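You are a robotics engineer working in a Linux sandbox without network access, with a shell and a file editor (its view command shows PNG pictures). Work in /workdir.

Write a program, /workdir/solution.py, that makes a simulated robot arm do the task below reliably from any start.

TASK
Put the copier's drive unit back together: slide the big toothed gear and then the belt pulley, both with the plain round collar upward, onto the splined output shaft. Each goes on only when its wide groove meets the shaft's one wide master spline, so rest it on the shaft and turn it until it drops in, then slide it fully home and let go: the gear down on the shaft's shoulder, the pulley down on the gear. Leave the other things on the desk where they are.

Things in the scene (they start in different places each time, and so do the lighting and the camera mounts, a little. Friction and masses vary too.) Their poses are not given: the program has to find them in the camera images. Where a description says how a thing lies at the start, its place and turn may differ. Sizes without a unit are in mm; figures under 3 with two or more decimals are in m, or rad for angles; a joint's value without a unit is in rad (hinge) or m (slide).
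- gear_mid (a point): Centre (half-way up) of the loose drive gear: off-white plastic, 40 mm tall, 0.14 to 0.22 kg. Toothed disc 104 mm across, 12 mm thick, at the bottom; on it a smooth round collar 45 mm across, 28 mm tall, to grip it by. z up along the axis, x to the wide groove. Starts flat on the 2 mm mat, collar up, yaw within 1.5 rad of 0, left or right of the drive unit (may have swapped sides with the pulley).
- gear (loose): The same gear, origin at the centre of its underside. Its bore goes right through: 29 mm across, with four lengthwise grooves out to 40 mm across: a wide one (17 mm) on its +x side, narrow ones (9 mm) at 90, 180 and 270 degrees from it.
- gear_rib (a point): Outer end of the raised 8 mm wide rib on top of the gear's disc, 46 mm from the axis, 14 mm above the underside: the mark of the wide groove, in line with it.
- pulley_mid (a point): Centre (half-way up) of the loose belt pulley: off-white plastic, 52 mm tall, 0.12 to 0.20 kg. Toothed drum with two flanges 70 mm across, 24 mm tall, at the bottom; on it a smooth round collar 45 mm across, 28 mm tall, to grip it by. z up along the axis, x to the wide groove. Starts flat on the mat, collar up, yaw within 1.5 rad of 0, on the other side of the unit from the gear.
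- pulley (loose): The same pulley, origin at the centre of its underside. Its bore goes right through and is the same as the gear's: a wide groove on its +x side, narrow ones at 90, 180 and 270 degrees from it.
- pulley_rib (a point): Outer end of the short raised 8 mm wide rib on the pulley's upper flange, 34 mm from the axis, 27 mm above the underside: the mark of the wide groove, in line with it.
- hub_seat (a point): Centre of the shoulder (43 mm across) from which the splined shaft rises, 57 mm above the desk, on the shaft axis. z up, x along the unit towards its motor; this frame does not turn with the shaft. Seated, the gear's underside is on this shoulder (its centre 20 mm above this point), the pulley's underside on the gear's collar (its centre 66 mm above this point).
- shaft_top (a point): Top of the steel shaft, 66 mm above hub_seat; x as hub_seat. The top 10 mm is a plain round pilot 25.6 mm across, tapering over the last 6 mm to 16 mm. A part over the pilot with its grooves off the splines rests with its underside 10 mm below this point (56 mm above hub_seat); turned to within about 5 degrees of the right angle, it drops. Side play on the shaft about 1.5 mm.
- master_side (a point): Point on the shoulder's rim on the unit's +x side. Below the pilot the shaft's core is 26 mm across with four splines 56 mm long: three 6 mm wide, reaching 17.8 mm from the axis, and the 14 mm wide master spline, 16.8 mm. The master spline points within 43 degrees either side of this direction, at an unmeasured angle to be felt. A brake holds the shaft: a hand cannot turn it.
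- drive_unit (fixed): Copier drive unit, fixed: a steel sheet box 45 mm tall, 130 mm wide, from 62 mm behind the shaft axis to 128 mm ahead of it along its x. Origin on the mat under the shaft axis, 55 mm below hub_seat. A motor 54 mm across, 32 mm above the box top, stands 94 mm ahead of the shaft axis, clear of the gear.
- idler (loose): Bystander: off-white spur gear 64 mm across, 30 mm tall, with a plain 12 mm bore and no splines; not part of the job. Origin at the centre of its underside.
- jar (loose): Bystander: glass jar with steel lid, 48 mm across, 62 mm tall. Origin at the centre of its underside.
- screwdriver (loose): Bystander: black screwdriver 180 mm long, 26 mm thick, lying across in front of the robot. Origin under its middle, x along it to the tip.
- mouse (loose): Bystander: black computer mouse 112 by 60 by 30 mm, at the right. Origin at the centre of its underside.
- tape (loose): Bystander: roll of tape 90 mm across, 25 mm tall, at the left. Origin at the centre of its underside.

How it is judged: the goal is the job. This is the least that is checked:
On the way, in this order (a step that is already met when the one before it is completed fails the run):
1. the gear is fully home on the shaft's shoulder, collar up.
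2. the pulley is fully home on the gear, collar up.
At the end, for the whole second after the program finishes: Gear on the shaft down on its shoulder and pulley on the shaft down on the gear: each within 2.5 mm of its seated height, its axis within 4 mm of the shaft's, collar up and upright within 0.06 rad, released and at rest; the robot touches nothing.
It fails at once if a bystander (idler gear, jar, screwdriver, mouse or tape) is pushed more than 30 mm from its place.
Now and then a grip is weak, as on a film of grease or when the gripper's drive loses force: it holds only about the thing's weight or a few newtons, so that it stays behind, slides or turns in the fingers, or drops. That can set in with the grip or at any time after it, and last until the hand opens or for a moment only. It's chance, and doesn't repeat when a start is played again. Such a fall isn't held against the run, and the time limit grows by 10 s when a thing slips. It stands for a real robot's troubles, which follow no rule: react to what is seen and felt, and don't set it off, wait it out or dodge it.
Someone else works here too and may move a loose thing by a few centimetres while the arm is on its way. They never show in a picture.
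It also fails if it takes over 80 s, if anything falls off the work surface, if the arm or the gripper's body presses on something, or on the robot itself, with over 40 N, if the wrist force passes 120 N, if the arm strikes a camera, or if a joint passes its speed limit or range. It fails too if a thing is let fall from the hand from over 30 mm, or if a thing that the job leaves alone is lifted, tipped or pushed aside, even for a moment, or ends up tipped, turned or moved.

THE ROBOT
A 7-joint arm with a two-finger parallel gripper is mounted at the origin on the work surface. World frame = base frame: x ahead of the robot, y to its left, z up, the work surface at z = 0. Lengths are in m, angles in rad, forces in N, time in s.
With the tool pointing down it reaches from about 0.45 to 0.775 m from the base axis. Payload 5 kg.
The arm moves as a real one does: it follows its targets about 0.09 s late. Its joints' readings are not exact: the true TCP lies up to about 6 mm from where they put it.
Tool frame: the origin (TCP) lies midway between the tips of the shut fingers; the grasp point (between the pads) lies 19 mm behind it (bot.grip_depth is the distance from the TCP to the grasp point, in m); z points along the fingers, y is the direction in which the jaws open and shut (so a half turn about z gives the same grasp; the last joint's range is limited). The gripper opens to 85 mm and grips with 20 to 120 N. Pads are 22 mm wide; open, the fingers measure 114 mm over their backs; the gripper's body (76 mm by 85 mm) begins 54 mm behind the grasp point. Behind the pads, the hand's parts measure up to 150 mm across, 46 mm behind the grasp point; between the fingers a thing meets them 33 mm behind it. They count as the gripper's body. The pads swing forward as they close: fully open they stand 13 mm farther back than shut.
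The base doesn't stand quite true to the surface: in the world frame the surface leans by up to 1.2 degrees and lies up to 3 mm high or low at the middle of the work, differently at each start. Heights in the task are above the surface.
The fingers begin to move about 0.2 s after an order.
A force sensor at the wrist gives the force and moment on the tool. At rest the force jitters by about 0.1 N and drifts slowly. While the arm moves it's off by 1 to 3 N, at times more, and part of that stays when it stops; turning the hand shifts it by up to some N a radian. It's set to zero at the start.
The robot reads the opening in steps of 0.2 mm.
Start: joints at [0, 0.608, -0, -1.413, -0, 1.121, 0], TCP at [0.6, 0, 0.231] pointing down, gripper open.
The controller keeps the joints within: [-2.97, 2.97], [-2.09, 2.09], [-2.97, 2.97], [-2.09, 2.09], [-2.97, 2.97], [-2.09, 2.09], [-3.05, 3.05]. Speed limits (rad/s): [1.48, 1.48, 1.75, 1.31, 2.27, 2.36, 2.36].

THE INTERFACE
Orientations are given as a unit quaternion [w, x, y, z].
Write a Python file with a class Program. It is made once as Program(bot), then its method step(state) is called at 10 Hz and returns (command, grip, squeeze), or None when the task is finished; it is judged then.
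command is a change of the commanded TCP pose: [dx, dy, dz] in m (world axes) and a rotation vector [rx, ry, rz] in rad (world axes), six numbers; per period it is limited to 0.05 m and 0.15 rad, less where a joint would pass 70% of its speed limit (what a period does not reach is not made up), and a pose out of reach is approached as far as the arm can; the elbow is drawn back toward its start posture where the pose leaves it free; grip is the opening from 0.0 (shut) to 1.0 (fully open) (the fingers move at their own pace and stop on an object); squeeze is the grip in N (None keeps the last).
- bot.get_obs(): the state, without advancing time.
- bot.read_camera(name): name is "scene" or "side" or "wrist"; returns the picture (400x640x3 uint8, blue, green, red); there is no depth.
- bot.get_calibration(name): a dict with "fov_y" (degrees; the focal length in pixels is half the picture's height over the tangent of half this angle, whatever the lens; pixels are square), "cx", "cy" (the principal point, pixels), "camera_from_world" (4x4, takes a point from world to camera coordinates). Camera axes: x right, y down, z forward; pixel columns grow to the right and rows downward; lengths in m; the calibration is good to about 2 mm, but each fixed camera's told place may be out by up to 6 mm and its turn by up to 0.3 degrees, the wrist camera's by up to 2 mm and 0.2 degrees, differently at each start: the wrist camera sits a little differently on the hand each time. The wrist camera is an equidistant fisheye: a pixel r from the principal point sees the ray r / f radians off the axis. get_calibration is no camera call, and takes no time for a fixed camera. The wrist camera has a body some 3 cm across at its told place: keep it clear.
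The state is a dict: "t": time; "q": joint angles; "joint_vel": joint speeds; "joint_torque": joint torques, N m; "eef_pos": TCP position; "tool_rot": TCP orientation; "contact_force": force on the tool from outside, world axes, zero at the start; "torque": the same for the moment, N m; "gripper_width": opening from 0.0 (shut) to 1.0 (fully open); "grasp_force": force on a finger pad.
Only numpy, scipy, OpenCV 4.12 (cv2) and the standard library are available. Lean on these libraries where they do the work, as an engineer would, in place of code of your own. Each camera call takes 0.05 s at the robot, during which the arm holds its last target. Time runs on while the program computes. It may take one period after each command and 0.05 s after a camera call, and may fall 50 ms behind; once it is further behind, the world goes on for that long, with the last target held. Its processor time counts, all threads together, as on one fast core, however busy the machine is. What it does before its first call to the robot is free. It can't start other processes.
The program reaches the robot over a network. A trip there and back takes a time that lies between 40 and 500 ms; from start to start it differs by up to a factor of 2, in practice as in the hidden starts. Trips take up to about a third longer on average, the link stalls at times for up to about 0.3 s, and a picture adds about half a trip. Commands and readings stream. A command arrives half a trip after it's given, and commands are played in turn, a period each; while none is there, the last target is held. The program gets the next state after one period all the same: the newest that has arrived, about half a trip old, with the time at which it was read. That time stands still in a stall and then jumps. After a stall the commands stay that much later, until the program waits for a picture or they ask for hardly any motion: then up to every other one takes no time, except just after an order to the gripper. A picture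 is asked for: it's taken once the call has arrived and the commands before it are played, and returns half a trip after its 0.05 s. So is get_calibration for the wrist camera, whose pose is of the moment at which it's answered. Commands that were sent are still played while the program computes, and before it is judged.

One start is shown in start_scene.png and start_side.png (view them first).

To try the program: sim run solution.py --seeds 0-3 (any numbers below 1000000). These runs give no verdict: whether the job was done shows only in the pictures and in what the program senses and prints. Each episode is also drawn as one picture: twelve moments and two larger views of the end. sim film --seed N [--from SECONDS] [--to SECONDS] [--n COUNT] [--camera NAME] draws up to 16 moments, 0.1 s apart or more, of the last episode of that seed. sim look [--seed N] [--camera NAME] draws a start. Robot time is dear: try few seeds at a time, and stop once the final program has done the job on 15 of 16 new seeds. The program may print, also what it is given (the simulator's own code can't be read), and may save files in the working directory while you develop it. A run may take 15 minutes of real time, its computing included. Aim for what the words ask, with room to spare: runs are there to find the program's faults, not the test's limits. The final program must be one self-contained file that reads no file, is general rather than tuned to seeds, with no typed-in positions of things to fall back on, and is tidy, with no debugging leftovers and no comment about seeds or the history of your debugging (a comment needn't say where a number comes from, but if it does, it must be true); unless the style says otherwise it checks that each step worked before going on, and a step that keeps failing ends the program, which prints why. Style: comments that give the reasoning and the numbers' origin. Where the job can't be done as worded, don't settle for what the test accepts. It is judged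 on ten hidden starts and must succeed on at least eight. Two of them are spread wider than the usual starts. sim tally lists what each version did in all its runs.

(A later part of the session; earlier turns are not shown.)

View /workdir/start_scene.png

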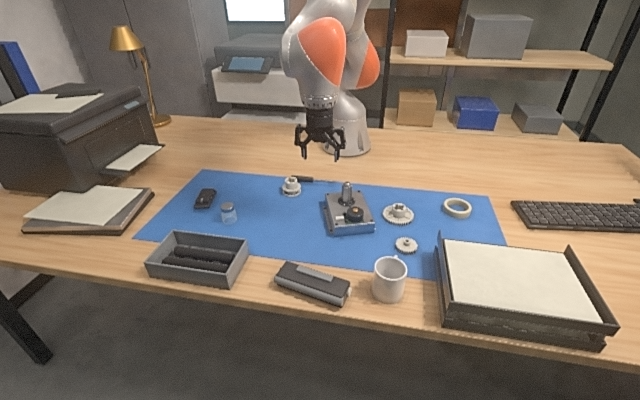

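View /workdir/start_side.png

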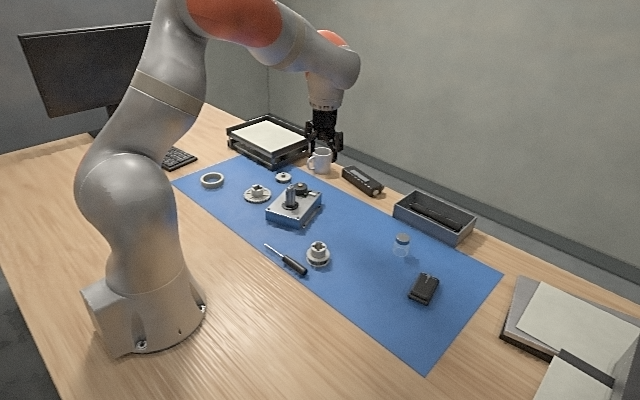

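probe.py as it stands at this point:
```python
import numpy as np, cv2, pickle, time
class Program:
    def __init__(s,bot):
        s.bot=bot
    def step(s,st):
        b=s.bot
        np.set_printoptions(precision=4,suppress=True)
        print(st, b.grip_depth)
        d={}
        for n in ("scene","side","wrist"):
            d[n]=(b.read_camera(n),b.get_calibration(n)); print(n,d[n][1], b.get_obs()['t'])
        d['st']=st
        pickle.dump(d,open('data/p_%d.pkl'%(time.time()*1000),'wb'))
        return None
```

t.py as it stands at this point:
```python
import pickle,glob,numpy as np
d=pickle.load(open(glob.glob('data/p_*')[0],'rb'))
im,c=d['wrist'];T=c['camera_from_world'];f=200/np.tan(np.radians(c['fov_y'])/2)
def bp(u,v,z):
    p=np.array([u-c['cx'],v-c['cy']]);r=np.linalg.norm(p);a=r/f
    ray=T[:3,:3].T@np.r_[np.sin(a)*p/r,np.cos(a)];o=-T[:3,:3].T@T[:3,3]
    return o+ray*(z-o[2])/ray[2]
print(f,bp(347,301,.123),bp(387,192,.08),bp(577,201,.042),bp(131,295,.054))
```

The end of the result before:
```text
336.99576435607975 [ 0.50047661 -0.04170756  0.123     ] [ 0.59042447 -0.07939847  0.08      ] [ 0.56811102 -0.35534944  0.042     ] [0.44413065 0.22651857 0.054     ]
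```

```bash
cd /workdir; cat > probe.py <<'E'
import numpy as np, cv2, pickle, time
from scipy.spatial.transform import Rotation as R
DOWN=R.from_quat([1,0,0,0])
class Program:
    def __init__(s,bot):
        s.bot=bot; s.g=None; s.grip=1.; s.log=[]; s.pics=[]
    def step(s,st):
        s.st=st
        if s.g is None:
            s.p=st['eef_pos'].copy(); s.yaw=0.; s.g=s.run()
        c=next(s.g,None)
        s.log.append((st,s.p.copy(),s.yaw))
        if c is None:
            pickle.dump((s.pics,s.log),open('data/probe1.pkl','wb')); return None
        return c,s.grip,60
    def move(s,p,yaw=0.,v=.2):
        p0=s.p.copy();y0=s.yaw;p=np.array(p)
        n=int(np.ceil(max(np.linalg.norm(p-p0)/v,abs(yaw-y0)/1.0)*15))+1
        for i in range(1,n+1):
            u=i/n;u=u*u*(3-2*u)
            q=p0+(p-p0)*u;y=y0+(yaw-y0)*u
            c=np.r_[q-s.p,0,0,y-s.yaw];s.p=q;s.yaw=y
            yield c
    def wait(s,n):
        for i in range(n): yield np.zeros(6)
    def pic(s,tag):
        yield from s.wait(3)
        im=s.bot.read_camera('wrist');o=s.bot.get_obs();c=s.bot.get_calibration('wrist')
        s.pics.append((tag,im,c,s.bot.get_obs(),o))
    def run(s):
        yield from s.pic('start')
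        yield from s.move([.54,0,.32]); yield from s.pic('over')
        sh=np.array([.5005,-.0417,0]);g=np.array([.568,-.355,0]);pu=np.array([.444,.2265,0])
        yield from s.move(sh+[-.04,0,.17]); yield from s.pic('sh')
        yield from s.move(sh+[0,0,.15]); yield from s.pic('sh')
        yield from s.move(sh+[0,0,.15],1.2); yield from s.pic('sh')
        yield from s.move(sh+[0,0,.15],-1.2); yield from s.pic('sh')
        yield from s.move(pu+[0,0,.15]); yield from s.pic('pu')
        yield from s.move(pu+[0,0,.075]); yield from s.pic('pu')
        yield from s.move(pu+[0,0,.17])
        yield from s.move(g+[-.04,0,.17]); yield from s.pic('g')
        yield from s.move(g+[-.04,0,.09]); yield from s.pic('g')
        yield from s.move(g+[0,0,.065]); yield from s.pic('g')
        yield from s.move(g+[0,0,.024],v=.08); yield from s.pic('g')
        s.grip=0
        yield from s.wait(12); yield from s.pic('held')
        yield from s.move(g+[0,0,.17]); yield from s.pic('held')
        yield from s.move(sh+[0,0,.165]); yield from s.pic('held')
        yield from s.move(sh+[0,0,.145]);yield from s.wait(5)
        f0=s.st['contact_force'].copy()
        for i in range(70):
            if s.st['contact_force'][2]-f0[2]>6:break
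            s.p[2]-=.0004; yield np.array([0,0,-.0004,0,0,0])
        yield from s.wait(10); yield from s.pic('rest')
        for ax in (0,1):
          for d in (1,-2,1):
            for i in range(6):
                c=np.zeros(6);c[ax]=d*.0004;s.p+=c[:3];yield c
            yield from s.wait(3)
E
sim run probe.py --seeds 0; cat > t.py <<'E'
import pickle,numpy as np,cv2
from scipy.spatial.transform import Rotation as R
np.set_printoptions(precision=4,suppress=True,linewidth=200)
pics,log=pickle.load(open('data/probe1.pkl','rb'))
for tag,im,c,o,o0 in pics:
    T=np.eye(4);T[:3,:3]=R.from_quat(o['tool_rot'],scalar_first=True).as_matrix();T[:3,3]=o['eef_pos']
    M=np.linalg.inv(c['camera_from_world']@T)
    print(tag,round(o0['t'],2),round(o['t'],2),o['eef_pos'],M[:3,3]*1000,R.from_matrix(M[:3,:3]).as_rotvec(),o['contact_force'],o['gripper_width'])
im=[p[1] for p in pics];im+=[im[0]*0]*(18-len(im))
cv2.imwrite('a.png',np.vstack([np.hstack(im[i:i+3]) for i in (0,3,6)]))
cv2.imwrite('b.png',np.vstack([np.hstack(im[i:i+3]) for i in (9,12)]))
for st,p,y in log[:45]+log[-260:]: print(round(st['t'],2),p*1000,(st['eef_pos']-p).round(4)*1000,st['contact_force'].round(1),st['torque'].round(2),round(st['gripper_width']*85,1),round(st['grasp_force']))
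E
python3 t.py >t.out; head -16 t.out
```

```bash
cd /workdir; tail -n +17 t.out | sed 's/  */ /g'
```

View /workdir/a.png

View /workdir/b.png

```text
seed 0: ran (43.3 s)
  peaks (forces smoothed over 0.04 s; joint_speed as a share of its limit): {'wrist_N': 23.07, 'joint_speed': 0.37}
seed 0 drawn, picture: /workdir/pics/film_2_0.png
1 run
start 0.43 0.48 [0.6    0.     0.2313] [  81.7302   14.8507 -142.5012] [-0.2549 -0.2534  1.5563] [ 0.0638 -0.2712 -0.2598] 1.0009953161592504
over 1.91 1.96 [ 0.54 -0.    0.32] [  81.7298   14.8489 -142.5003] [-0.2549 -0.2534  1.5563] [ 0.1887  0.1761 -0.4562] 1.0009953161592504
sh 3.88 3.94 [ 0.4605 -0.0417  0.17  ] [  81.7299   14.8505 -142.5015] [-0.2549 -0.2534  1.5563] [-0.1872  0.1368 -0.5734] 1.0009953161592504
sh 4.87 4.92 [ 0.5005 -0.0417  0.15  ] [  81.7295   14.8496 -142.4999] [-0.2549 -0.2534  1.5563] [-0.2434  0.3291  0.0459] 1.0009953161592504
sh 7.25 7.3 [ 0.5005 -0.0417  0.15  ] [  81.7313   14.8495 -142.5012] [-0.2549 -0.2534  1.5563] [-1.2165 -0.0927 -0.0844] 1.0009953161592504
sh 11.43 11.47 [ 0.5005 -0.0417  0.15  ] [  81.7316   14.8496 -142.5016] [-0.2549 -0.2534  1.5563] [ 0.3508 -0.7109 -0.5885] 1.0009953161592504
pu 14.11 14.16 [0.444  0.2265 0.15  ] [  81.7304   14.8485 -142.5018] [-0.2549 -0.2534  1.5563] [-0.0648  0.179   0.0951] 1.0009953161592504
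pu 15.27 15.33 [0.444  0.2265 0.075 ] [  81.7305   14.8504 -142.5008] [-0.2549 -0.2534  1.5563] [-0.2403  0.1482  0.2056] 1.0009953161592504
g 21.29 21.34 [ 0.528 -0.355  0.17 ] [  81.7291   14.8513 -142.5011] [-0.2549 -0.2534  1.5563] [-0.2284  0.138  -0.1041] 1.0009953161592504
g 22.75 22.81 [ 0.528 -0.355  0.09 ] [  81.7317   14.8479 -142.503 ] [-0.2549 -0.2534  1.5563] [-0.3549  0.184   0.1127] 1.0009953161592504
g 23.73 23.78 [ 0.568 -0.355  0.065] [  81.7305   14.8495 -142.5013] [-0.2549 -0.2534  1.5563] [-0.0572  0.0523  0.2872] 1.0009953161592504
g 25.19 25.25 [ 0.568 -0.355  0.024] [  81.7306   14.8504 -142.5038] [-0.2549 -0.2534  1.5563] [ 0.1199 -0.2688 -0.1754] 1.0009953161592504
held 26.88 27.13 [ 0.5682 -0.3552  0.0243] [  81.7298   14.8506 -142.5015] [-0.2549 -0.2534  1.5563] [-0.8972 -0.7773  7.9971] 0.5016978922716627
held 28.88 28.93 [ 0.5679 -0.355   0.1699] [  81.729    14.8531 -142.5037] [-0.2549 -0.2534  1.5563] [ 0.1231 -0.0335 -1.9886] 0.5016978922716627
held 32.1 32.15 [ 0.5004 -0.0417  0.1649] [  81.7305   14.8492 -142.5024] [-0.2549 -0.2534  1.5563] [ 0.1822  0.0203 -1.6097] 0.5016978922716627
rest 36.48 36.53 [ 0.5007 -0.0417  0.137 ] [  81.7307   14.8527 -142.5013] [-0.2549 -0.2534  1.5563] [-2.6251  1.0202 17.1153] 0.5016978922716627
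```

```text
0.0 [599.9893 0.0007 231.3219] [0. 0. 0.] [0. 0. 0.] [-0. -0. -0.01] 85.1 0
0.07 [599.9893 0.0007 231.3219] [-0. 0. -0.] [-0. 0. -0.2] [ 0. -0.02 0.01] 85.1 0
0.17 [599.9893 0.0007 231.3219] [-0. -0. -0.] [0. 0.1 0. ] [-0.01 0.01 0.02] 85.1 0
0.27 [598.3096 0.0007 233.8048] [ 1.7 -0. -2.5] [-0. -0.1 -0. ] [ 0. 0. -0.01] 85.1 0
0.58 [593.7504 0.0007 240.5444] [ 6.1 -0. -9.1] [ 0.1 0.2 -1. ] [ 0. -0.02 -0.01] 85.1 0
0.68 [587.0316 0.0006 250.4763] [ 11.5 0. -17.2] [ 0.1 0.2 -1.3] [ 0.02 -0.03 -0.01] 85.1 0
0.78 [578.8731 0.0005 262.5366] [ 15.8 0. -23.7] [-0.2 0.6 -1. ] [ 0.02 -0.03 0.02] 85.1 0
0.88 [569.9947 0.0004 275.6609] [ 18.7 0. -27.7] [-0.2 -0.3 -1.1] [-0.01 -0.02 -0. ] 85.1 0
0.98 [561.1162 0.0003 288.7853] [ 19.9 0. -29.4] [-0.1 -0.2 -1.1] [ 0.02 -0.04 -0.01] 85.1 0
1.08 [552.9577 0.0002 300.8455] [ 19.4 -0. -28.7] [-0.3 0.6 -0.1] [-0. 0.01 0. ] 85.1 0
1.18 [546.2389 0.0001 310.7775] [ 18.1 0. -26.6] [-0.1 -0.5 0. ] [ 0.01 0.01 -0. ] 85.1 0
1.28 [541.6797 0. 317.517 ] [ 13.6 -0. -20. ] [-1.1 0.1 0.6] [ 0.01 0.04 -0.01] 85.1 0
1.38 [540. 0. 320.] [ 8.3 -0. -12. ] [-0.3 1. 0.5] [0. 0.05 0.02] 85.1 0
1.48 [540. 0. 320.] [ 3.2 -0. -4.5] [-1. 0.2 1.2] [0.01 0.04 0. ] 85.1 0
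1.58 [540. 0. 320.] [ 0.8 -0. -0.9] [-0.4 0.5 0.7] [-0.01 0.04 0.01] 85.1 0
1.68 [540. 0. 320.] [ 0.1 -0. -0. ] [-0.1 0.6 -0.3] [-0. 0.01 0. ] 85.1 0
1.78 [538.9871 -0.5313 318.0889] [1. 0.5 1.9] [-0.3 0.3 -0.6] [0.01 0.01 0.01] 85.1 0
2.06 [536.1369 -2.0263 312.7111] [3.9 2. 7.2] [0.5 0.5 0.1] [ 0. -0.02 0. ] 85.1 0
2.16 [531.732 -4.3368 304.4 ] [ 7.4 3.9 14. ] [0.1 0.8 0.3] [ 0.03 -0.02 0. ] 85.1 0
2.26 [526.0551 -7.3145 293.6889] [10.8 5.7 20.3] [0.4 0.6 1.1] [ 0. -0.02 0.01] 85.1 0
2.36 [519.3889 -10.8111 281.1111] [13.6 7.1 25.6] [-0.2 0.6 -0. ] [ 0.01 0.03 -0. ] 85.1 0
2.46 [512.016 -14.6784 267.2 ] [16.1 8.4 30.1] [0.3 0.4 0.3] [ 0.03 -0.02 -0.02] 85.1 0
2.56 [504.2191 -18.7681 252.4889] [17.6 9.2 32.9] [0.2 0.3 0.8] [ 0.01 -0.02 -0. ] 85.1 0
2.66 [496.2809 -22.9319 237.5111] [18.4 9.6 34.5] [-0. 0.3 0.3] [ 0.02 -0. -0. ] 85.1 0
2.76 [488.484 -27.0216 222.8 ] [18.6 9.7 34.8] [ 0.7 1.1 -0.7] [ 0.02 -0. 0. ] 85.1 0
2.85 [481.1111 -30.8889 208.8889] [18.7 9.7 35.1] [-0. -0.6 0.2] [-0.01 0.02 0.02] 85.1 0
2.96 [474.4449 -34.3855 196.3111] [16.9 8.8 31.6] [-0.4 0.2 0.2] [-0.01 0.02 0.01] 85.1 0
3.06 [468.768 -37.3632 185.6 ] [15.1 7.8 28.2] [0.2 0.1 0.1] [ 0. 0.01 -0. ] 85.1 0
3.16 [464.3631 -39.6737 177.2889] [12.5 6.5 23.5] [-0.6 -0. -1.2] [ 0.01 0.01 -0. ] 85.1 0
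3.26 [461.5129 -41.1687 171.9111] [ 9.3 4.9 17.5] [-0. 0.3 -0.6] [-0. 0. 0.] 85.1 0
3.36 [460.5 -41.7 170. ] [ 5.5 2.9 10.3] [-0.8 -0.8 -1.2] [-0.02 0.03 -0.01] 85.1 0
3.46 [460.5 -41.7 170. ] [2. 1.1 3.9] [-0.8 0.3 -0.6] [0.01 0.05 0.01] 85.1 0
3.56 [460.5 -41.7 170. ] [0.4 0.2 0.8] [-0.3 -0.3 -0.7] [-0.01 0.01 0.02] 85.1 0
3.66 [460.5 -41.7 170. ] [-0. 0. 0.] [-0.1 -0.1 -0.6] [ 0.02 0.01 -0.02] 85.1 0
3.76 [464.66 -41.7 167.92] [-4.2 0. 2.1] [-0.2 0. -0.5] [-0. 0.01 -0.01] 85.1 0
4.04 [474.58 -41.7 162.96] [-13.9 -0. 6.9] [-1.1 0.2 0.3] [0.02 0.05 0. ] 85.1 0
4.14 [486.42 -41.7 157.04] [-22.7 0. 11.4] [-1.6 -0.5 0.5] [ 0.01 0.1 -0. ] 85.1 0
4.24 [496.34 -41.7 152.08] [-24.9 -0. 12.6] [-0.8 -0.4 1. ] [-0.01 0.06 0.01] 85.1 0
4.34 [500.5 -41.7 150. ] [-18.2 -0. 9.2] [-0.4 -0.3 -0.9] [ 0. -0. 0.] 85.1 0
4.44 [500.5 -41.7 150. ] [-7.8 -0. 4. ] [ 1.4 -0.2 -0.9] [-0.01 -0.06 -0. ] 85.1 0
4.54 [500.5 -41.7 150. ] [-1.7 0. 0.9] [ 1.1 0.5 -0.8] [ 0.02 -0.06 -0. ] 85.1 0
4.64 [500.5 -41.7 150. ] [-0.2 -0. 0. ] [ 0. -0.1 -0.2] [ 0.01 0.02 -0. ] 85.1 0
4.74 [500.5 -41.7 150. ] [-0. -0. -0.] [-0.6 0.1 -0. ] [0. 0.02 0.01] 85.1 0
5.02 [500.5 -41.7 150. ] [0. 0. 0.] [-0.5 0.1 -0.1] [ 0. -0.01 0. ] 85.1 0
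5.12 [500.5 -41.7 150. ] [-0. 0. -0.] [-0.6 0. -0.1] [-0.02 0. -0.02] 85.1 0
13.47 [444.3396 224.888 150. ] [ 3.3 -15.5 -0. ] [-0.7 0.9 0.2] [ 0.04 0. -0. ] 85.1 0
13.57 [444. 226.5 150. ] [ 1.9 -8.9 -0. ] [-0.1 0.4 -0.5] [0.04 0.02 0.02] 85.1 0
13.68 [444. 226.5 150. ] [ 0.7 -3.4 -0. ] [-0.2 1.1 0.1] [ 0.03 0.02 -0. ] 85.1 0
13.78 [444. 226.5 150. ] [ 0.1 -0.7 -0. ] [-0.2 0.6 0.1] [ 0.04 0.03 -0.02] 85.1 0
13.88 [444. 226.5 150. ] [-0. -0. -0.] [-0.3 0.3 0.2] [0.01 0.01 0. ] 85.1 0
13.97 [444. 226.5 145.8455] [0. 0. 4.2] [-0.4 0.2 0.2] [ 0.01 0. -0.01] 85.1 0
14.26 [444. 226.5 135.1312] [ 0. 0. 14.7] [-0.3 0.2 0.9] [ 0. 0.02 -0.01] 85.1 0
14.36 [444. 226.5 120.481] [ 0.1 0.1 26.1] [-0.2 -0.1 1.6] [0. 0. 0.01] 85.1 0
14.45 [444. 226.5 104.519] [ 0.2 0.1 34.1] [-0.3 0.2 1.1] [-0.01 0.01 0.01] 85.1 0
14.56 [444. 226.5 89.8688] [ 0.1 0.1 34.4] [ 0. -0.2 0.4] [-0.01 0.02 0.01] 85.1 0
14.66 [444. 226.5 79.1545] [ 0.2 0.1 29.7] [-0.6 0.1 -0.4] [ 0. -0.02 0.02] 85.1 0
14.75 [444. 226.5 75. ] [ 0. 0. 20.1] [-0.3 -0.2 -1. ] [ 0.01 0. -0.01] 85.1 0
14.86 [444. 226.5 75. ] [-0.1 -0. 7.4] [-0.6 -0.2 -2.2] [0.01 0.01 0.01] 85.1 0
14.96 [444. 226.5 75. ] [-0.1 -0.1 1.4] [-0.4 0.4 -1.1] [ 0.01 0.01 -0.02] 85.1 0
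15.06 [444. 226.5 75. ] [-0.1 -0. 0.1] [-0.3 0.5 -0.2] [ 0.02 0.04 -0. ] 85.1 0
15.16 [444. 226.5 78.2579] [-0. -0. -3.3] [-0.4 0.2 0. ] [-0.01 0.04 0.01] 85.1 0
15.43 [444. 226.5 86.989] [ -0. -0. -11.9] [-0.3 0.1 -0.8] [-0.01 0. 0.01] 85.1 0
15.53 [444. 226.5 99.6296] [ -0.1 -0. -22. ] [-0.4 -0.2 -1.8] [-0.02 0. 0.01] 85.1 0
15.63 [444. 226.5 114.6159] [ -0.1 -0.1 -29.7] [ 0.4 0. -1.6] [-0.01 0. 0. ] 85.1 0
15.73 [444. 226.5 130.3841] [ -0. -0. -34.] [ 0.7 0.1 -0.7] [-0.01 -0. -0.01] 85.1 0
15.83 [444. 226.5 145.3704] [ 0. 0. -34.7] [ 0.1 0.4 -0.3] [-0.02 0.02 0. ] 85.1 0
15.93 [444. 226.5 158.011] [ 0.1 0. -32.2] [ 0.1 0.3 -0.3] [ 0.02 0. -0. ] 85.1 0
16.03 [444. 226.5 166.7421] [ 0.1 0. -26.6] [ 0.5 -0.1 0.5] [ 0.01 -0. -0.01] 85.1 0
16.13 [444. 226.5 170. ] [ 0.1 0. -16.6] [-0. 0. 0.5] [ 0.01 0.02 -0.01] 85.1 0
16.23 [444.1174 225.6875 170. ] [-0. 0.9 -6.5] [-0.1 0.2 1.2] [0. 0.01 0. ] 85.1 0
16.33 [444.4626 223.2979 170. ] [-0.3 3.2 -1.3] [-0.4 0.2 1.2] [0.01 0.02 0.02] 85.1 0
16.4 [445.0252 219.4027 170. ] [-0.9 6.8 -0.2] [-0.7 -0.1 0.1] [-0. 0.02 0.01] 85.1 0
16.53 [445.795 214.0738 170. ] [-1.4 10.1 0. ] [-0.3 -0.2 0. ] [-0.02 -0. 0.02] 85.1 0
16.63 [446.7616 207.3827 170. ] [-2.1 14.2 -0. ] [-0.3 0.6 -0.3] [0.02 0.03 0.02] 85.1 0
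16.73 [447.9145 199.4012 170. ] [-2.6 17.8 -0. ] [-0.1 0.9 0.2] [0.02 0.03 0. ] 85.1 0
16.83 [449.2435 190.2011 170. ] [-3. 21.2 -0. ] [-0. 0.6 0. ] [0. 0. 0.01] 85.1 0
16.93 [450.7382 179.8538 170. ] [-3.5 24.3 -0. ] [ 0.4 -0.2 -0.3] [ 0. -0.01 0.01] 85.1 0
17.03 [452.3883 168.4312 170. ] [-3.9 27.3 -0. ] [-0.3 0.3 0.9] [ 0.02 0.02 -0. ] 85.1 0
17.13 [454.1833 156.005 170. ] [-4.3 30. -0. ] [-0.2 0.5 0.8] [0.01 0.02 0. ] 85.1 0
17.23 [456.1129 142.6468 170. ] [-4.7 32.6 0. ] [ 0.1 -0.3 0.1] [ 0.01 0. -0.01] 85.1 0
17.32 [458.1668 128.4283 170. ] [-5.1 36. 0. ] [-0.5 0.4 -0.4] [-0. -0.01 -0.01] 85.1 0
17.43 [460.3347 113.4213 170. ] [-5.3 37.2 0. ] [-0.4 0. -0.9] [ 0. 0.02 -0.01] 85.1 0
17.53 [462.6061 97.6973 170. ] [-5.6 39.3 0. ] [ 0.1 0.8 -1.6] [-0. 0.01 0.02] 85.1 0
17.63 [464.9707 81.3281 170. ] [-5.8 41.1 0. ] [ 0.1 1.2 -0.7] [ 0.01 0.02 -0. ] 85.1 0
17.73 [467.4181 64.3854 170. ] [-6.1 42.8 0. ] [-0.7 0.6 -0.3] [0.02 0.02 0. ] 85.1 0
17.83 [469.938 46.9409 170. ] [-6.3 44.2 0. ] [ 0.1 0.7 -0.1] [0.01 0.01 0. ] 85.1 0
17.93 [472.5201 29.0662 170. ] [-6.5 45.5 0. ] [-0.1 0.9 0.7] [0. 0. 0.] 85.1 0
18.03 [475.1539 10.8331 170. ] [-6.6 46.6 0. ] [-0.5 0.3 0.2] [ 0.02 -0.01 -0. ] 85.1 0
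18.13 [477.8292 -7.6867 170. ] [-6.7 47.5 0. ] [-0.8 0.2 -0.3] [ 0.01 -0. -0.01] 85.1 0
18.23 [480.5355 -26.4217 170. ] [-6.8 48.3 0. ] [-0.7 -0.9 -0.5] [0. 0.01 0.01] 85.1 0
18.33 [483.2626 -45.3 170. ] [-6.9 48.8 0. ] [0.3 0. 0.5] [0.01 0. 0. ] 85.1 0
18.43 [486. -64.25 170. ] [-7. 49.1 0. ] [-0.7 0.3 0.5] [-0.01 0.01 0.02] 85.1 0
18.53 [488.7374 -83.2 170. ] [-7. 49.3 0. ] [-0.4 0.3 0.7] [0.02 0. 0.02] 85.1 0
18.63 [ 491.4645 -102.0783 170. ] [-7. 49.3 0. ] [-0.2 0.8 -0.7] [0.01 0. 0.01] 85.1 0
18.73 [ 494.1708 -120.8133 170. ] [-6.9 49.1 0. ] [-0. 0.6 0.3] [0.01 0.01 0.01] 85.1 0
18.83 [ 496.8461 -139.3331 170. ] [-6.9 48.7 0. ] [-0.2 1.5 0. ] [0. 0. 0.02] 85.1 0
18.93 [ 499.4799 -157.5662 170. ] [-6.8 48.1 0. ] [ 0.2 0.8 -0.8] [ 0. -0. 0.01] 85.1 0
19.03 [ 502.062 -175.4409 170. ] [-6.7 47.3 0. ] [-0.4 0.3 -0.1] [-0.01 0.01 0.01] 85.1 0
19.12 [ 504.5819 -192.8854 170. ] [-6.8 47.9 0. ] [-0.7 -0.7 0.4] [ 0.01 0.01 -0.01] 85.1 0
19.23 [ 507.0293 -209.8281 170. ] [-6.4 45.2 0. ] [-1.2 0.6 0.3] [ 0.02 0.01 -0. ] 85.1 0
19.33 [ 509.3939 -226.1973 170. ] [-6.2 43.9 0. ] [-0.8 -0.3 -1.1] [-0.01 -0. 0.01] 85.1 0
19.43 [ 511.6653 -241.9213 170. ] [-6. 42.4 0. ] [-0.4 0.6 -0. ] [ 0.01 -0.02 0.01] 85.1 0
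19.53 [ 513.8332 -256.9283 170. ] [-5.8 40.7 0. ] [-0.2 0.1 -0. ] [ 0.02 -0.01 0.02] 85.1 0
19.63 [ 515.8871 -271.1468 170. ] [-5.5 38.8 0. ] [-0.4 1. -0. ] [0. 0.01 0.02] 85.1 0
19.73 [ 517.8167 -284.505 170. ] [-5.2 36.7 0. ] [-0.5 0.3 0.2] [0. 0. 0.02] 85.1 0
19.83 [ 519.6117 -296.9312 170. ] [-4.9 34.4 0. ] [-0.6 0.1 -0.7] [0. 0. 0.01] 85.1 0
19.93 [ 521.2618 -308.3538 170. ] [-4.5 32. 0. ] [-0.4 0.1 -0.4] [0.01 0.02 0. ] 85.1 0
20.03 [ 522.7565 -318.7011 170. ] [-4.2 29.3 0. ] [-0.3 -0. -0.2] [0.02 0.01 0.02] 85.1 0
20.13 [ 524.0855 -327.9012 170. ] [-3.8 26.5 0. ] [ 0.2 -0.3 -0.1] [-0. 0.01 0.02] 85.1 0
20.23 [ 525.2384 -335.8827 170. ] [-3.4 23.5 -0. ] [-0.5 -0.2 -0.5] [-0.02 0.01 0. ] 85.1 0
20.33 [ 526.205 -342.5738 170. ] [-2.9 20.3 -0. ] [ 0.1 -0. -0.2] [0. 0. 0.01] 85.1 0
20.44 [ 526.9748 -347.9027 170. ] [-2.3 16.2 -0. ] [0.2 0.5 0.2] [-0.03 0.01 -0.01] 85.1 0
20.53 [ 527.5374 -351.7979 170. ] [-1.9 13.3 -0. ] [ 0. -0.1 0.1] [-0.01 0.01 -0. ] 85.1 0
20.63 [ 527.8826 -354.1875 170. ] [-1.4 9.6 -0. ] [ 0.1 -0.4 -0.7] [-0.02 0.01 -0.01] 85.1 0
20.73 [ 528. -355. 170.] [-0.8 5.6 -0. ] [-0.5 0.5 -0.2] [0.01 0.01 0.01] 85.1 0
20.83 [ 528. -355. 170.] [-0.4 2.3 -0. ] [-0.3 -0.2 0.6] [-0. 0. 0.] 85.1 0
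20.93 [ 528. -355. 170.] [-0.1 0.6 -0. ] [-0.3 -0.1 -0.7] [-0. 0.02 0.01] 85.1 0
21.03 [ 528. -355. 170.] [-0. 0. -0.] [-0.2 0.3 -0.1] [-0. 0. 0.01] 85.1 0
21.13 [ 528. -355. 166.5625] [-0. -0. 3.4] [-0.2 0.3 -0.3] [-0.01 0.01 0. ] 85.1 0
21.44 [ 528. -355. 157.5] [ 0. -0. 12.4] [-0.4 0.5 1. ] [0. 0. 0.] 85.1 0
21.54 [ 528. -355. 144.6875] [ 0.1 -0. 22.5] [-0.5 0.2 1.7] [ 0.01 -0.01 0. ] 85.1 0
21.64 [ 528. -355. 130.] [ 0.1 -0.1 29.7] [-0. 1. 0.8] [0.01 0.01 0.01] 85.1 0
21.75 [ 528. -355. 115.3125] [ 0.1 -0.1 31.6] [0. 1.5 0.6] [ 0.02 0. -0.01] 85.1 0
21.84 [ 528. -355. 102.5] [ 0.1 -0. 31.7] [0.5 0.5 0.3] [-0. 0.03 -0. ] 85.1 0
21.94 [ 528. -355. 93.4375] [ 0.1 -0.1 27. ] [0.3 0.9 0.3] [ 0.01 -0. -0. ] 85.1 0
22.04 [ 528. -355. 90.] [ 0. -0. 17.1] [-0.2 0.2 -0.6] [-0. 0. 0.01] 85.1 0
22.14 [ 528. -355. 90.] [-0.1 0. 6.8] [ 0.4 0.3 -1.5] [-0.01 -0. 0.01] 85.1 0
22.15 [ 528. -355. 90.] [-0.1 0.1 6.1] [-0.2 0.4 -2. ] [ 0.01 -0.02 0.01] 85.1 0
22.15 [ 528. -355. 90.] [-0.1 0.1 6.1] [-0.2 0.4 -2. ] [ 0.01 -0.02 0.01] 85.1 0
22.44 [ 532.16 -355. 87.4 ] [-4.2 0. 2.6] [ 0.1 0.4 -0. ] [ 0.01 0.01 -0.02] 85.1 0
22.91 [ 542.08 -355. 81.2 ] [-13.9 0.1 8.7] [-1.3 0.6 0.8] [ 0.01 0.04 -0.03] 85.1 0
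23.01 [ 553.92 -355. 73.8 ] [-22.7 -0. 14.3] [-2.3 0.5 1.2] [-0. 0.08 0. ] 85.1 0
23.11 [ 563.84 -355. 67.6 ] [-25. -0.2 15.7] [-1.5 0.4 0.6] [ 0. 0.09 -0.01] 85.1 0
23.21 [ 568. -355. 65.] [-18.2 -0.1 11.5] [-0. 0.7 0.2] [ 0.01 -0.01 0.01] 85.1 0
23.31 [ 568. -355. 65.] [-7.8 -0. 4.9] [ 0.9 0.4 -1. ] [-0.02 -0.08 -0.02] 85.1 0
23.41 [ 568. -355. 65.] [-1.7 0.1 1. ] [ 1. 0.2 -0.8] [-0.01 -0.07 -0.01] 85.1 0
23.51 [ 568. -355. 65.] [-0.2 0.1 -0. ] [ 0. 0.4 -0. ] [ 0.01 -0. -0. ] 85.1 0
23.61 [ 568. -355. 63.594] [-0.1 -0. 1.4] [-0.2 0.2 -0.1] [-0.01 0.01 0.01] 85.1 0
23.88 [ 568. -355. 59.8258] [ 0. -0. 5.1] [-0.1 0.2 0.2] [ 0. -0.01 0.01] 85.1 0
23.98 [ 568. -355. 54.3704] [0.1 0. 9.5] [-0.2 0. 0.6] [ 0. -0.02 0. ] 85.1 0
24.06 [ 568. -355. 47.9026] [ 0.1 -0. 13.8] [-0.3 0.1 -0.4] [0.02 0. 0. ] 85.1 0
24.06 [ 568. -355. 41.0974] [ 0.1 -0. 20.6] [-0.3 0.1 -0.4] [0.02 0. 0. ] 85.1 0
24.06 [ 568. -355. 34.6296] [ 0.1 -0. 27.1] [-0.3 0.1 -0.4] [0.02 0. 0. ] 85.1 0
24.38 [ 568. -355. 29.1742] [ 0.1 -0. 24.8] [-0.2 -0.2 1.7] [-0.01 -0.02 0.01] 85.1 0
24.48 [ 568. -355. 25.406] [ 0.1 -0. 23.6] [-0.5 0.2 -0.1] [0.02 0.02 0.01] 85.1 0
24.58 [ 568. -355. 24.] [ 0. -0. 18.4] [0.1 0.2 0.5] [0. 0. 0.01] 85.1 0
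24.68 [ 568. -355. 24.] [-0. 0. 11.9] [-0.7 0.7 -0. ] [0.01 0.02 0.02] 85.1 0
24.78 [ 568. -355. 24.] [-0. 0. 6.3] [-0.7 0.4 -0.3] [0.01 0.01 0.01] 85.1 0
24.88 [ 568. -355. 24.] [-0.1 0. 2.3] [-0.3 0.4 -0.5] [0.01 0.02 0. ] 85.1 0
24.98 [ 568. -355. 24.] [-0.1 0. 0.4] [-0.1 -0. -0.4] [-0. -0. -0.01] 85.1 0
25.35 [ 568. -355. 24.] [-0. -0. -0.] [-0.2 -0. -0.2] [0.01 0.01 0. ] 85.1 0
25.45 [ 568. -355. 24.] [-0. -0. -0.] [ 0. 0. -0.1] [0.01 0.01 0.02] 85.1 0
25.55 [ 568. -355. 24.] [ 0. 0. -0.] [-0.1 -0.3 -0.1] [ 0.01 0. -0. ] 79.6 0
25.65 [ 568. -355. 24.] [-0. 0. -0.] [ 0.1 -0. -0.1] [-0. 0.01 0.01] 65.9 0
25.75 [ 568. -355. 24.] [ 0. 0. -0.] [-0. -0.1 0.1] [ 0. -0. 0.] 51.4 0
25.85 [ 568. -355. 24.] [ 0.2 -0.2 0.4] [-0.7 -0.3 8. ] [0.14 0.06 0.01] 42.6 61
25.95 [ 568. -355. 24.] [ 0.2 -0.2 0.3] [-0.7 -0.1 8. ] [0.11 0.08 0.02] 42.6 61
26.05 [ 568. -355. 24.] [ 0.2 -0.2 0.3] [-0.6 -0.3 8.1] [0.12 0.08 0.01] 42.6 61
26.15 [ 568. -355. 24.] [ 0.2 -0.2 0.3] [-0.8 -0.6 8. ] [0.08 0.09 0.02] 42.6 61
26.25 [ 568. -355. 24.] [ 0.2 -0.2 0.3] [-0.6 -0.4 8. ] [0.05 0.12 0. ] 42.6 61
26.35 [ 568. -355. 24.] [ 0.2 -0.2 0.3] [-0.7 -0.6 8. ] [0.05 0.12 0.01] 42.6 61
26.45 [ 568. -355. 24.] [ 0.2 -0.2 0.3] [-0.9 -0.6 7.9] [0.05 0.11 0.01] 42.6 61
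26.55 [ 568. -355. 24.] [ 0.2 -0.2 0.3] [-0.8 -0.9 7.7] [0.04 0.1 0.02] 42.6 61
26.65 [ 568. -355. 24.] [ 0.2 -0.2 0.3] [-0.7 -0.7 7.9] [ 0.05 0.11 -0.01] 42.6 61
26.75 [ 568. -355. 26.8727] [ 0.2 -0.2 -2.5] [-0.8 -0.6 8. ] [0.05 0.11 0.03] 42.6 61
27.23 [ 568. -355. 34.8148] [ 0.2 -0.2 -10.4] [ 0.3 -1.1 2.8] [-0.06 -0.09 0.01] 42.6 60
27.33 [ 568. -355. 46.8125] [ -0.1 0.1 -20.9] [-0. 0.4 -4. ] [0.02 0.01 0.02] 42.6 61
27.43 [ 568. -355. 61.8519] [ -0.2 0.1 -29.8] [-0.1 -0. -2.8] [ 0.02 0.01 -0.03] 42.6 61
27.53 [ 568. -355. 78.919] [ -0.1 0.1 -36.3] [ 0.3 0.2 -2.6] [0.01 0.03 0. ] 42.6 61
27.63 [ 568. -355. 97.] [ -0.1 0.1 -40.5] [-0.5 0.5 -2.1] [ 0. 0.03 -0.01] 42.6 61
27.73 [ 568. -355. 115.081] [ -0. 0. -42.2] [-0.2 0.1 -2.6] [0.01 0.01 0. ] 42.6 61
27.83 [ 568. -355. 132.1481] [ -0. 0. -41.6] [-0.6 1. -2. ] [0. 0.03 0.02] 42.6 61
27.93 [ 568. -355. 147.1875] [ 0. -0. -38.6] [-0.9 -0.9 -1.9] [0.02 0.03 0. ] 42.6 61
28.03 [ 568. -355. 159.1852] [ 0. -0. -33.2] [ 0.1 0.5 -0.6] [-0. 0.03 0.01] 42.6 61
28.13 [ 568. -355. 167.1273] [ 0. -0. -25.4] [-0. 0.9 -1.3] [0.02 0. 0. ] 42.6 61
28.23 [ 568. -355. 170.] [ 0. -0. -15.2] [-0.5 0.3 -1.3] [ 0.02 0.01 -0. ] 42.6 61
28.33 [ 568. -355. 170.] [ 0. -0. -5.9] [ 0. 0.5 -0.3] [0. 0.01 0.02] 42.6 61
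28.42 [ 568. -355. 170.] [ 0.1 -0. -1.7] [-0.8 0.3 -0.9] [ 0.01 0.01 -0.01] 42.6 61
28.42 [ 568. -355. 170.] [ 0.1 -0. -1.7] [-0.8 0.3 -0.9] [ 0.01 0.01 -0.01] 42.6 61
28.42 [ 567.7081 -353.6453 169.9784] [ 0.3 -1.4 -1.7] [-0.8 0.3 -0.9] [ 0.01 0.01 -0.01] 42.6 61
29.02 [ 566.8632 -349.7237 169.9158] [ 1.1 -5.2 -0. ] [ 0.2 0.1 -2. ] [ 0.01 -0.02 0.01] 42.6 61
29.12 [ 565.5114 -343.4491 169.8157] [ 2.2 -10.6 0.1] [ 0.5 -0.6 -1.7] [-0.05 -0. -0. ] 42.6 61
29.23 [ 563.6987 -335.0355 169.6814] [ 3.3 -15.9 0.1] [-0.3 -1.3 -2.2] [-0.04 -0. 0.01] 42.6 61
29.32 [ 561.4712 -324.6967 169.5164] [ 4.4 -20.8 0.2] [ 0.3 -1. -1.2] [-0.03 0.01 0. ] 42.6 61
29.43 [ 558.8751 -312.6467 169.3241] [ 5.4 -25.3 0.3] [-0.1 -0.6 -1.4] [-0.05 0.01 0.01] 42.6 61
29.52 [ 555.9563 -299.0994 169.1079] [ 6.4 -30. 0.4] [-0.7 0.9 -1.9] [-0.02 0.01 0.01] 42.6 61
29.62 [ 552.761 -284.2686 168.8712] [ 7. -32.5 0.4] [-0.3 0.3 -3. ] [-0.04 -0.01 -0.01] 42.6 61
29.73 [ 549.3353 -268.3683 168.6174] [ 7.6 -35.4 0.5] [-0.4 0.1 -2.2] [-0.01 0.01 0.02] 42.6 61
29.82 [ 545.7253 -251.6124 168.35 ] [ 8.2 -37.8 0.5] [ 0.2 0.7 -1.5] [-0.02 0. 0. ] 42.6 61
29.93 [ 541.977 -234.2148 168.0724] [ 8.6 -39.7 0.6] [ 0.5 0.1 -2.7] [-0.03 0.01 0. ] 42.6 61
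30.02 [ 538.1365 -216.3893 167.7879] [ 8.9 -41. 0.6] [-0.5 -0.3 -1.7] [-0.01 -0.01 0. ] 42.6 61
30.12 [ 534.25 -198.35 167.5 ] [ 9.1 -41.9 0.6] [-0.6 0.2 -1. ] [0.01 0.01 0.01] 42.6 61
30.15 [ 530.3635 -180.3107 167.2121] [ 12. -55.6 0.8] [-0.9 -0.4 -1.6] [-0. 0.02 0.01] 42.6 61
30.15 [ 526.523 -162.4852 166.9276] [ 15.9 -73.4 1.1] [-0.9 -0.4 -1.6] [-0. 0.02 0.01] 42.6 61
30.43 [ 522.7747 -145.0876 166.65 ] [ 11.2 -51.7 0.8] [ 0.9 -3.9 -2.2] [-0.28 -0.03 -0.02] 42.6 61
30.52 [ 519.1647 -128.3317 166.3826] [ 11.6 -53.7 0.8] [-0. -0.8 -1.8] [-0.04 0.02 -0. ] 42.6 61
30.62 [ 515.739 -112.4314 166.1288] [ 11.2 -51.9 0.8] [-1.2 -0.7 -2.6] [-0. 0. 0.01] 42.6 61
30.73 [512.5437 -97.6006 165.8921] [ 10.7 -49.3 0.7] [-1.2 0.9 -2.2] [ 0.02 0.02 -0.02] 42.6 61
30.82 [509.6249 -84.0533 165.6759] [ 10. -46. 0.7] [-0.2 0.3 -1.7] [0.01 0.02 0. ] 42.6 61
30.93 [507.0288 -72.0033 165.4836] [ 9.1 -42.1 0.6] [-0.2 0.1 -1.6] [0.03 0.03 0. ] 42.6 61
31.02 [504.8013 -61.6645 165.3186] [ 8.1 -37.5 0.6] [-0.1 0.4 -2.6] [ 0.03 0.02 -0.02] 42.6 61
31.12 [502.9886 -53.2509 165.1843] [ 7. -32.3 0.5] [-0.2 0.3 -1.8] [0.05 0.01 0.01] 42.6 61
31.23 [501.6368 -46.9763 165.0842] [ 5.7 -26.4 0.4] [ 0.6 0.6 -1.8] [0.01 0.01 0.01] 42.6 61
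31.32 [500.7919 -43.0547 165.0216] [ 4.3 -19.8 0.3] [-0.2 0.5 -1.7] [0.04 0.02 0.01] 42.6 61
31.43 [500.5 -41.7 165. ] [ 2.7 -12.6 0.2] [-0.5 0. -2. ] [ 0.05 0.02 -0.01] 42.6 61
31.52 [500.5 -41.7 165. ] [ 1.4 -6.1 0.1] [-0.2 0.8 -1.9] [0.06 0.01 0.01] 42.6 61
31.62 [500.5 -41.7 165. ] [ 0.4 -2. -0. ] [-0.6 0.9 -1.4] [0.04 0.04 0.02] 42.6 61
31.73 [500.5 -41.7 165. ] [ 0. -0.3 -0. ] [-0.2 0.5 -1.9] [ 0.04 -0. -0.01] 42.6 61
31.82 [500.5 -41.7 159.8148] [-0.1 0. 5.1] [ 0.1 0.1 -1.6] [ 0.01 -0. -0.01] 42.6 61
32.25 [500.5 -41.7 150.1852] [-0. 0. 14.5] [ 0.2 0.1 -0.7] [-0.01 -0. -0. ] 42.6 61
32.35 [500.5 -41.7 145. ] [ 0. -0. 16.1] [-0.6 0.2 -0.9] [0.03 0. 0.01] 42.6 61
32.45 [500.5 -41.7 145. ] [ 0. -0. 8.5] [-0.3 0.2 -2.9] [0.02 0.02 0.01] 42.6 61
32.55 [500.5 -41.7 145. ] [-0.1 0. 2. ] [-0.1 0. -3.4] [ 0.01 0.01 -0. ] 42.6 61
32.65 [500.5 -41.7 145. ] [-0.2 0. 0. ] [-0. -0.5 -1.8] [-0. 0.03 -0. ] 42.6 61
32.75 [500.5 -41.7 145. ] [-0.1 0. -0.1] [ 0.1 -0.2 -1.4] [ 0.01 0.03 -0. ] 42.6 61
32.85 [500.5 -41.7 145. ] [-0.1 0. -0.1] [-0.6 -0.3 -1.5] [ 0. 0.01 -0. ] 42.6 61
32.95 [500.5 -41.7 144.6] [-0.1 0. 0.3] [ 0. -0.1 -1.6] [0. 0.02 0.01] 42.6 61
33.05 [500.5 -41.7 144.2] [-0.1 0. 0.7] [-0.2 -0. -1.1] [-0.01 0.02 0.02] 42.6 61
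33.15 [500.5 -41.7 143.8] [-0.1 0. 0.9] [ 0.1 0.1 -1.4] [-0.02 0.01 -0. ] 42.6 61
33.25 [500.5 -41.7 143.4] [-0.1 0. 0.9] [ 0. 0.1 -1.4] [-0.01 0.01 -0. ] 42.6 61
33.35 [500.5 -41.7 143. ] [-0.1 0. 0.9] [ 0.4 0. -1.5] [ 0.02 0.01 -0. ] 42.6 61
33.45 [500.5 -41.7 142.6] [-0.1 0. 0.9] [-0.1 0.4 -1.5] [0.02 0.01 0. ] 42.6 61
33.55 [500.5 -41.7 142.2] [-0.1 0. 0.9] [-0. 0.2 -1.8] [0. 0.02 0.01] 42.6 61
33.64 [500.5 -41.7 141.8] [-0.1 0. 0.9] [ 0.1 0.3 -2. ] [ 0.01 0.03 -0. ] 42.6 61
33.75 [500.5 -41.7 141.4] [-0.1 0. 0.9] [ 0.1 0. -2. ] [0. 0. 0.02] 42.6 61
33.85 [500.5 -41.7 141. ] [-0.1 0. 0.9] [-0.1 -0.1 -1.7] [ 0.01 -0. 0.01] 42.6 61
33.95 [500.5 -41.7 140.6] [-0.1 0. 0.9] [-0.2 0. -1.5] [ 0.01 0.01 -0. ] 42.6 61
34.05 [500.5 -41.7 140.2] [-0.1 0. 0.9] [-0.2 0. -1.6] [ 0.02 0.01 -0. ] 42.6 61
34.15 [500.5 -41.7 139.8] [-0.1 0. 0.9] [ 0.3 0.2 -1.7] [-0. 0.01 0. ] 42.6 61
34.25 [500.5 -41.7 139.4] [-0.1 0. 0.9] [-0.3 -0.1 -1.6] [0. 0.01 0.02] 42.6 61
34.35 [500.5 -41.7 139. ] [-0.1 0. 0.9] [ 0.4 0. -1.8] [ 0. -0. 0.01] 42.6 61
34.45 [500.5 -41.7 138.6] [-0.1 0. 0.9] [-0.2 -0.2 -1.7] [ 0.01 0.02 -0. ] 42.6 61
34.55 [500.5 -41.7 138.2] [-0.1 0. 0.9] [-0.1 0. -1.5] [-0. 0.02 0. ] 42.6 61
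34.65 [500.5 -41.7 137.8] [-0.1 0. 0.9] [ 0.1 0.1 -1.3] [ 0.02 0.02 -0.01] 42.6 61
34.75 [500.5 -41.7 137.4] [-0.1 0. 0.9] [ 0.1 0.3 -1.4] [0.01 0.02 0. ] 42.6 61
34.85 [500.5 -41.7 137. ] [-0.1 0. 0.9] [ 0.1 0.3 -1.7] [0.01 0.01 0. ] 42.6 61
34.95 [500.5 -41.7 136.6] [-0.1 0. 0.9] [-0.2 0.2 1.7] [-0.01 0.06 -0.01] 42.6 61
35.05 [500.5 -41.7 136.6] [0.1 0. 0.7] [-1.6 0.8 9.8] [-0.02 0.32 -0.02] 42.6 62
35.15 [500.5 -41.7 136.6] [0.2 0. 0.5] [-2.6 1.1 16.8] [-0.05 0.55 -0.05] 42.6 63
35.24 [500.5 -41.7 136.6] [0.2 0. 0.4] [-3. 1. 17.5] [-0.05 0.6 -0.04] 42.6 63
35.35 [500.5 -41.7 136.6] [0.2 0. 0.4] [-3. 1.2 17.6] [-0.05 0.6 -0.06] 42.6 63
35.45 [500.5 -41.7 136.6] [0.2 0. 0.4] [-3.1 1.3 17.3] [-0.05 0.6 -0.04] 42.6 63
35.55 [500.5 -41.7 136.6] [0.2 0. 0.4] [-3.1 1.3 17.3] [-0.05 0.59 -0.02] 42.6 63
35.65 [500.5 -41.7 136.6] [0.2 0. 0.4] [-3.1 1.1 17.3] [-0.04 0.6 -0.04] 42.6 63
35.75 [500.5 -41.7 136.6] [0.2 0. 0.4] [-3. 1.1 17. ] [-0.05 0.6 -0.04] 42.6 63
35.85 [500.5 -41.7 136.6] [0.2 0. 0.4] [-2.9 1.1 17.2] [-0.04 0.59 -0.04] 42.6 63
35.95 [500.5 -41.7 136.6] [0.2 0. 0.4] [-3. 1.3 17.4] [-0.05 0.59 -0.05] 42.6 63
36.05 [500.5 -41.7 136.6] [0.2 0. 0.4] [-3. 1. 17.1] [-0.05 0.6 -0.05] 42.6 63
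36.15 [500.5 -41.7 136.6] [0.2 0. 0.4] [-3.3 1.1 17.4] [-0.05 0.6 -0.06] 42.6 63
36.25 [500.5 -41.7 136.6] [0.2 0. 0.4] [-2.9 1.1 17.4] [-0.06 0.6 -0.03] 42.6 63
36.35 [500.9 -41.7 136.6] [-0.2 0. 0.4] [-3.1 0.9 17.3] [-0.06 0.61 -0.07] 42.6 63
36.64 [501.3 -41.7 136.6] [-0.6 -0. 0.4] [-3. 0.8 17.2] [-0.11 0.64 -0.05] 42.6 63
36.74 [501.7 -41.7 136.6] [-0.7 -0. 0.4] [-3.9 0.7 17.6] [-0.2 0.76 -0.07] 42.6 63
36.84 [502.1 -41.7 136.6] [-0.8 -0. 0.4] [-3.5 -0. 18. ] [-0.3 0.71 -0.04] 42.6 63
36.94 [502.5 -41.7 136.6] [-0.8 -0.1 0.4] [-3.7 0.3 18.7] [-0.33 0.88 -0.05] 42.6 63
37.04 [502.9 -41.7 136.6] [-0.8 -0.1 0.4] [-4. -0.1 18.5] [-0.33 0.86 -0.01] 42.6 63
37.14 [502.9 -41.7 136.6] [-0.5 -0.1 0.4] [-6.1 -0.1 20.4] [-0.37 1.3 0.01] 42.6 63
37.24 [502.9 -41.7 136.6] [-0.3 -0.1 0.4] [-7.9 -0.3 21.2] [-0.43 1.74 0.02] 42.6 63
37.34 [502.9 -41.7 136.6] [-0.2 -0.1 0.4] [-8.2 -0.3 21.7] [-0.43 1.84 0.02] 42.6 63
37.44 [502.1 -41.7 136.6] [ 0.6 -0.1 0.4] [-8.3 -0.3 21.7] [-0.41 1.83 0.01] 42.6 63
37.54 [501.3 -41.7 136.6] [ 1.4 -0.1 0.4] [-7.7 -0.5 21.4] [-0.42 1.76 0. ] 42.6 63
37.64 [500.5 -41.7 136.6] [ 1.9 -0.1 0.4] [-4.3 -0.6 19.7] [-0.37 0.93 0.03] 42.6 63
37.74 [499.7 -41.7 136.6] [ 2.2 -0.1 0.5] [-1. -0.7 17.6] [-0.38 0.08 0.05] 42.6 63
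37.84 [498.9 -41.7 136.6] [ 2.5 -0.1 0.5] [ 2.3 -0.3 14.9] [-0.35 -0.61 0.06] 42.6 63
37.94 [498.1 -41.7 136.6] [ 2.6 -0.1 0.5] [ 2.8 -0.1 14. ] [-0.31 -0.79 0.05] 42.6 63
38.04 [498.1 -41.7 136.6] [ 1.8 -0.1 0.5] [ 2.5 0.1 13.2] [-0.29 -0.77 0.06] 42.6 63
38.14 [498.1 -41.7 136.6] [ 1. -0.1 0.5] [ 3.1 -0.2 11.8] [-0.26 -0.93 0.01] 42.6 62
38.24 [498.1 -41.7 136.6] [ 0.6 -0.1 0.5] [ 1.1 -0.6 14.9] [-0.22 -0.36 -0.02] 42.6 63
38.34 [498.5 -41.7 136.6] [ 0.2 -0. 0.5] [ 1. -0.2 15.1] [-0.14 -0.31 -0.01] 42.6 63
38.44 [498.9 -41.7 136.6] [-0.2 -0. 0.5] [ 0.8 0.2 15.3] [-0.08 -0.27 0. ] 42.6 63
38.54 [499.3 -41.7 136.6] [-0.5 -0. 0.5] [-0.9 0.3 16.7] [-0.09 0.17 -0.04] 42.6 63
38.64 [499.7 -41.7 136.6] [-0.7 -0. 0.4] [-3.3 0.6 18.3] [-0.09 0.62 -0.06] 42.6 63
38.74 [500.1 -41.7 136.6] [-0.7 -0. 0.4] [-3.7 0.4 18.1] [-0.18 0.68 -0.02] 42.6 63
38.84 [500.5 -41.7 136.6] [-0.8 -0. 0.4] [-3.2 -0.1 17.2] [-0.26 0.6 -0.05] 42.6 63
38.94 [500.5 -41.7 136.6] [-0.3 -0.1 0.4] [-3. 0.4 16.8] [-0.28 0.72 -0.04] 42.6 63
39.04 [500.5 -41.7 136.6] [ 0. -0.1 0.4] [-3. 0.3 16.6] [-0.33 0.63 -0.04] 42.6 63
39.14 [500.5 -41.7 136.6] [ 0.2 -0.1 0.4] [-2.7 0.5 17. ] [-0.29 0.55 -0.03] 42.6 63
39.24 [500.5 -41.3 136.6] [ 0.3 -0.5 0.4] [-2.6 0.3 17. ] [-0.31 0.51 -0.05] 42.6 63
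39.34 [500.5 -40.9 136.6] [ 0.3 -0.9 0.4] [-2.5 0.1 16.8] [-0.38 0.5 -0.05] 42.6 63
39.44 [500.5 -40.5 136.6] [ 0.3 -1.1 0.4] [-2.2 -2.5 16.4] [-0.93 0.43 -0.05] 42.6 63
39.54 [500.5 -40.1 136.6] [ 0.4 -1.2 0.4] [-1.3 -3. 16.3] [-1.02 0.16 -0.04] 42.6 63
39.64 [500.5 -39.7 136.6] [ 0.5 -1.3 0.5] [-0.4 -3.8 16.4] [-1.39 0.04 -0.03] 42.6 63
39.74 [500.5 -39.3 136.6] [ 0.5 -1.4 0.5] [-0.4 -5.4 17. ] [-1.69 -0. 0.01] 42.6 63
39.84 [500.5 -39.3 136.6] [ 0.5 -1.2 0.5] [-0.7 -9.6 16.7] [-2.67 0.06 0.01] 42.6 63
39.94 [500.5 -39.3 136.6] [ 0.5 -1.1 0.5] [ -0.6 -13.2 16.2] [-3.53 0.05 0.02] 42.6 63
40.03 [500.5 -39.3 136.6] [ 0.5 -1. 0.5] [ -0.7 -13.5 16.3] [-3.62 0.05 0.01] 42.6 63
40.14 [500.5 -40.1 136.6] [ 0.5 -0.2 0.5] [ -0.5 -13.8 16.5] [-3.61 0.05 0.01] 42.6 63
40.24 [500.5 -40.9 136.6] [0.5 0.5 0.5] [ -0.7 -13.1 16.5] [-3.53 0.05 0.01] 42.6 63
40.34 [500.5 -41.7 136.6] [0.5 1.1 0.5] [-0.9 -7.2 17.2] [-2.05 0.07 0.02] 42.6 63
40.44 [500.5 -42.5 136.6] [0.5 1.6 0.5] [-1.1 0.3 18.1] [-0.29 0.13 -0. ] 42.6 63
40.54 [500.5 -43.3 136.6] [0.5 2. 0.5] [-0.9 4.1 17.9] [0.55 0.08 0.01] 42.6 63
40.64 [500.5 -44.1 136.6] [0.5 2.1 0.5] [-0.1 4.1 16.1] [ 0.63 -0.08 0.03] 42.6 63
40.74 [500.5 -44.1 136.6] [0.5 1.2 0.4] [ 0.4 3.6 14.9] [ 0.59 -0.18 0.03] 42.6 63
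40.84 [500.5 -44.1 136.6] [0.5 0.4 0.4] [ 0.1 3.1 13.9] [ 0.5 -0.18 0.02] 42.6 63
40.94 [500.5 -44.1 136.6] [0.5 0.1 0.4] [ 0.2 2.6 13.7] [ 0.37 -0.15 0.01] 42.6 63
41.04 [500.5 -43.7 136.6] [ 0.5 -0.3 0.4] [ 0.2 2.8 13.9] [ 0.34 -0.16 0.02] 42.6 63
41.14 [500.5 -43.3 136.6] [ 0.5 -0.7 0.4] [ 0.1 2.2 13.7] [ 0.28 -0.16 0.02] 42.6 63
41.23 [500.5 -42.9 136.6] [ 0.5 -1. 0.4] [ 0.3 -0.4 13.4] [-0.28 -0.14 0.01] 42.6 63
41.34 [500.5 -42.5 136.6] [ 0.5 -1.2 0.4] [ 0.2 -2.3 13.2] [-0.78 -0.1 0.01] 42.6 63
41.44 [500.5 -42.1 136.6] [ 0.4 -1.2 0.4] [-0.2 -2.4 13.7] [-0.89 -0.02 -0.02] 42.6 63
41.54 [500.5 -41.7 136.6] [ 0.4 -1.2 0.4] [-0.5 -2.7 14.3] [-0.94 0.06 -0.02] 42.6 63
41.64 [500.5 -41.7 136.6] [ 0.4 -0.8 0.4] [-0.8 -2.9 14.3] [-1. 0.06 -0.03] 42.6 63
41.74 [500.5 -41.7 136.6] [ 0.4 -0.4 0.4] [-0.7 -2.5 14.5] [-0.98 0.07 -0.04] 42.6 63
41.84 [500.5 -41.7 136.6] [ 0.4 -0.3 0.4] [-0.8 -2.3 14.8] [-0.9 0.03 -0.03] 42.6 63
41.94 [500.5 -41.7 136.6] [ 0.4 -0.2 0.4] [-0.6 -2.4 14.9] [-0.86 0.03 -0.02] 42.6 63
```

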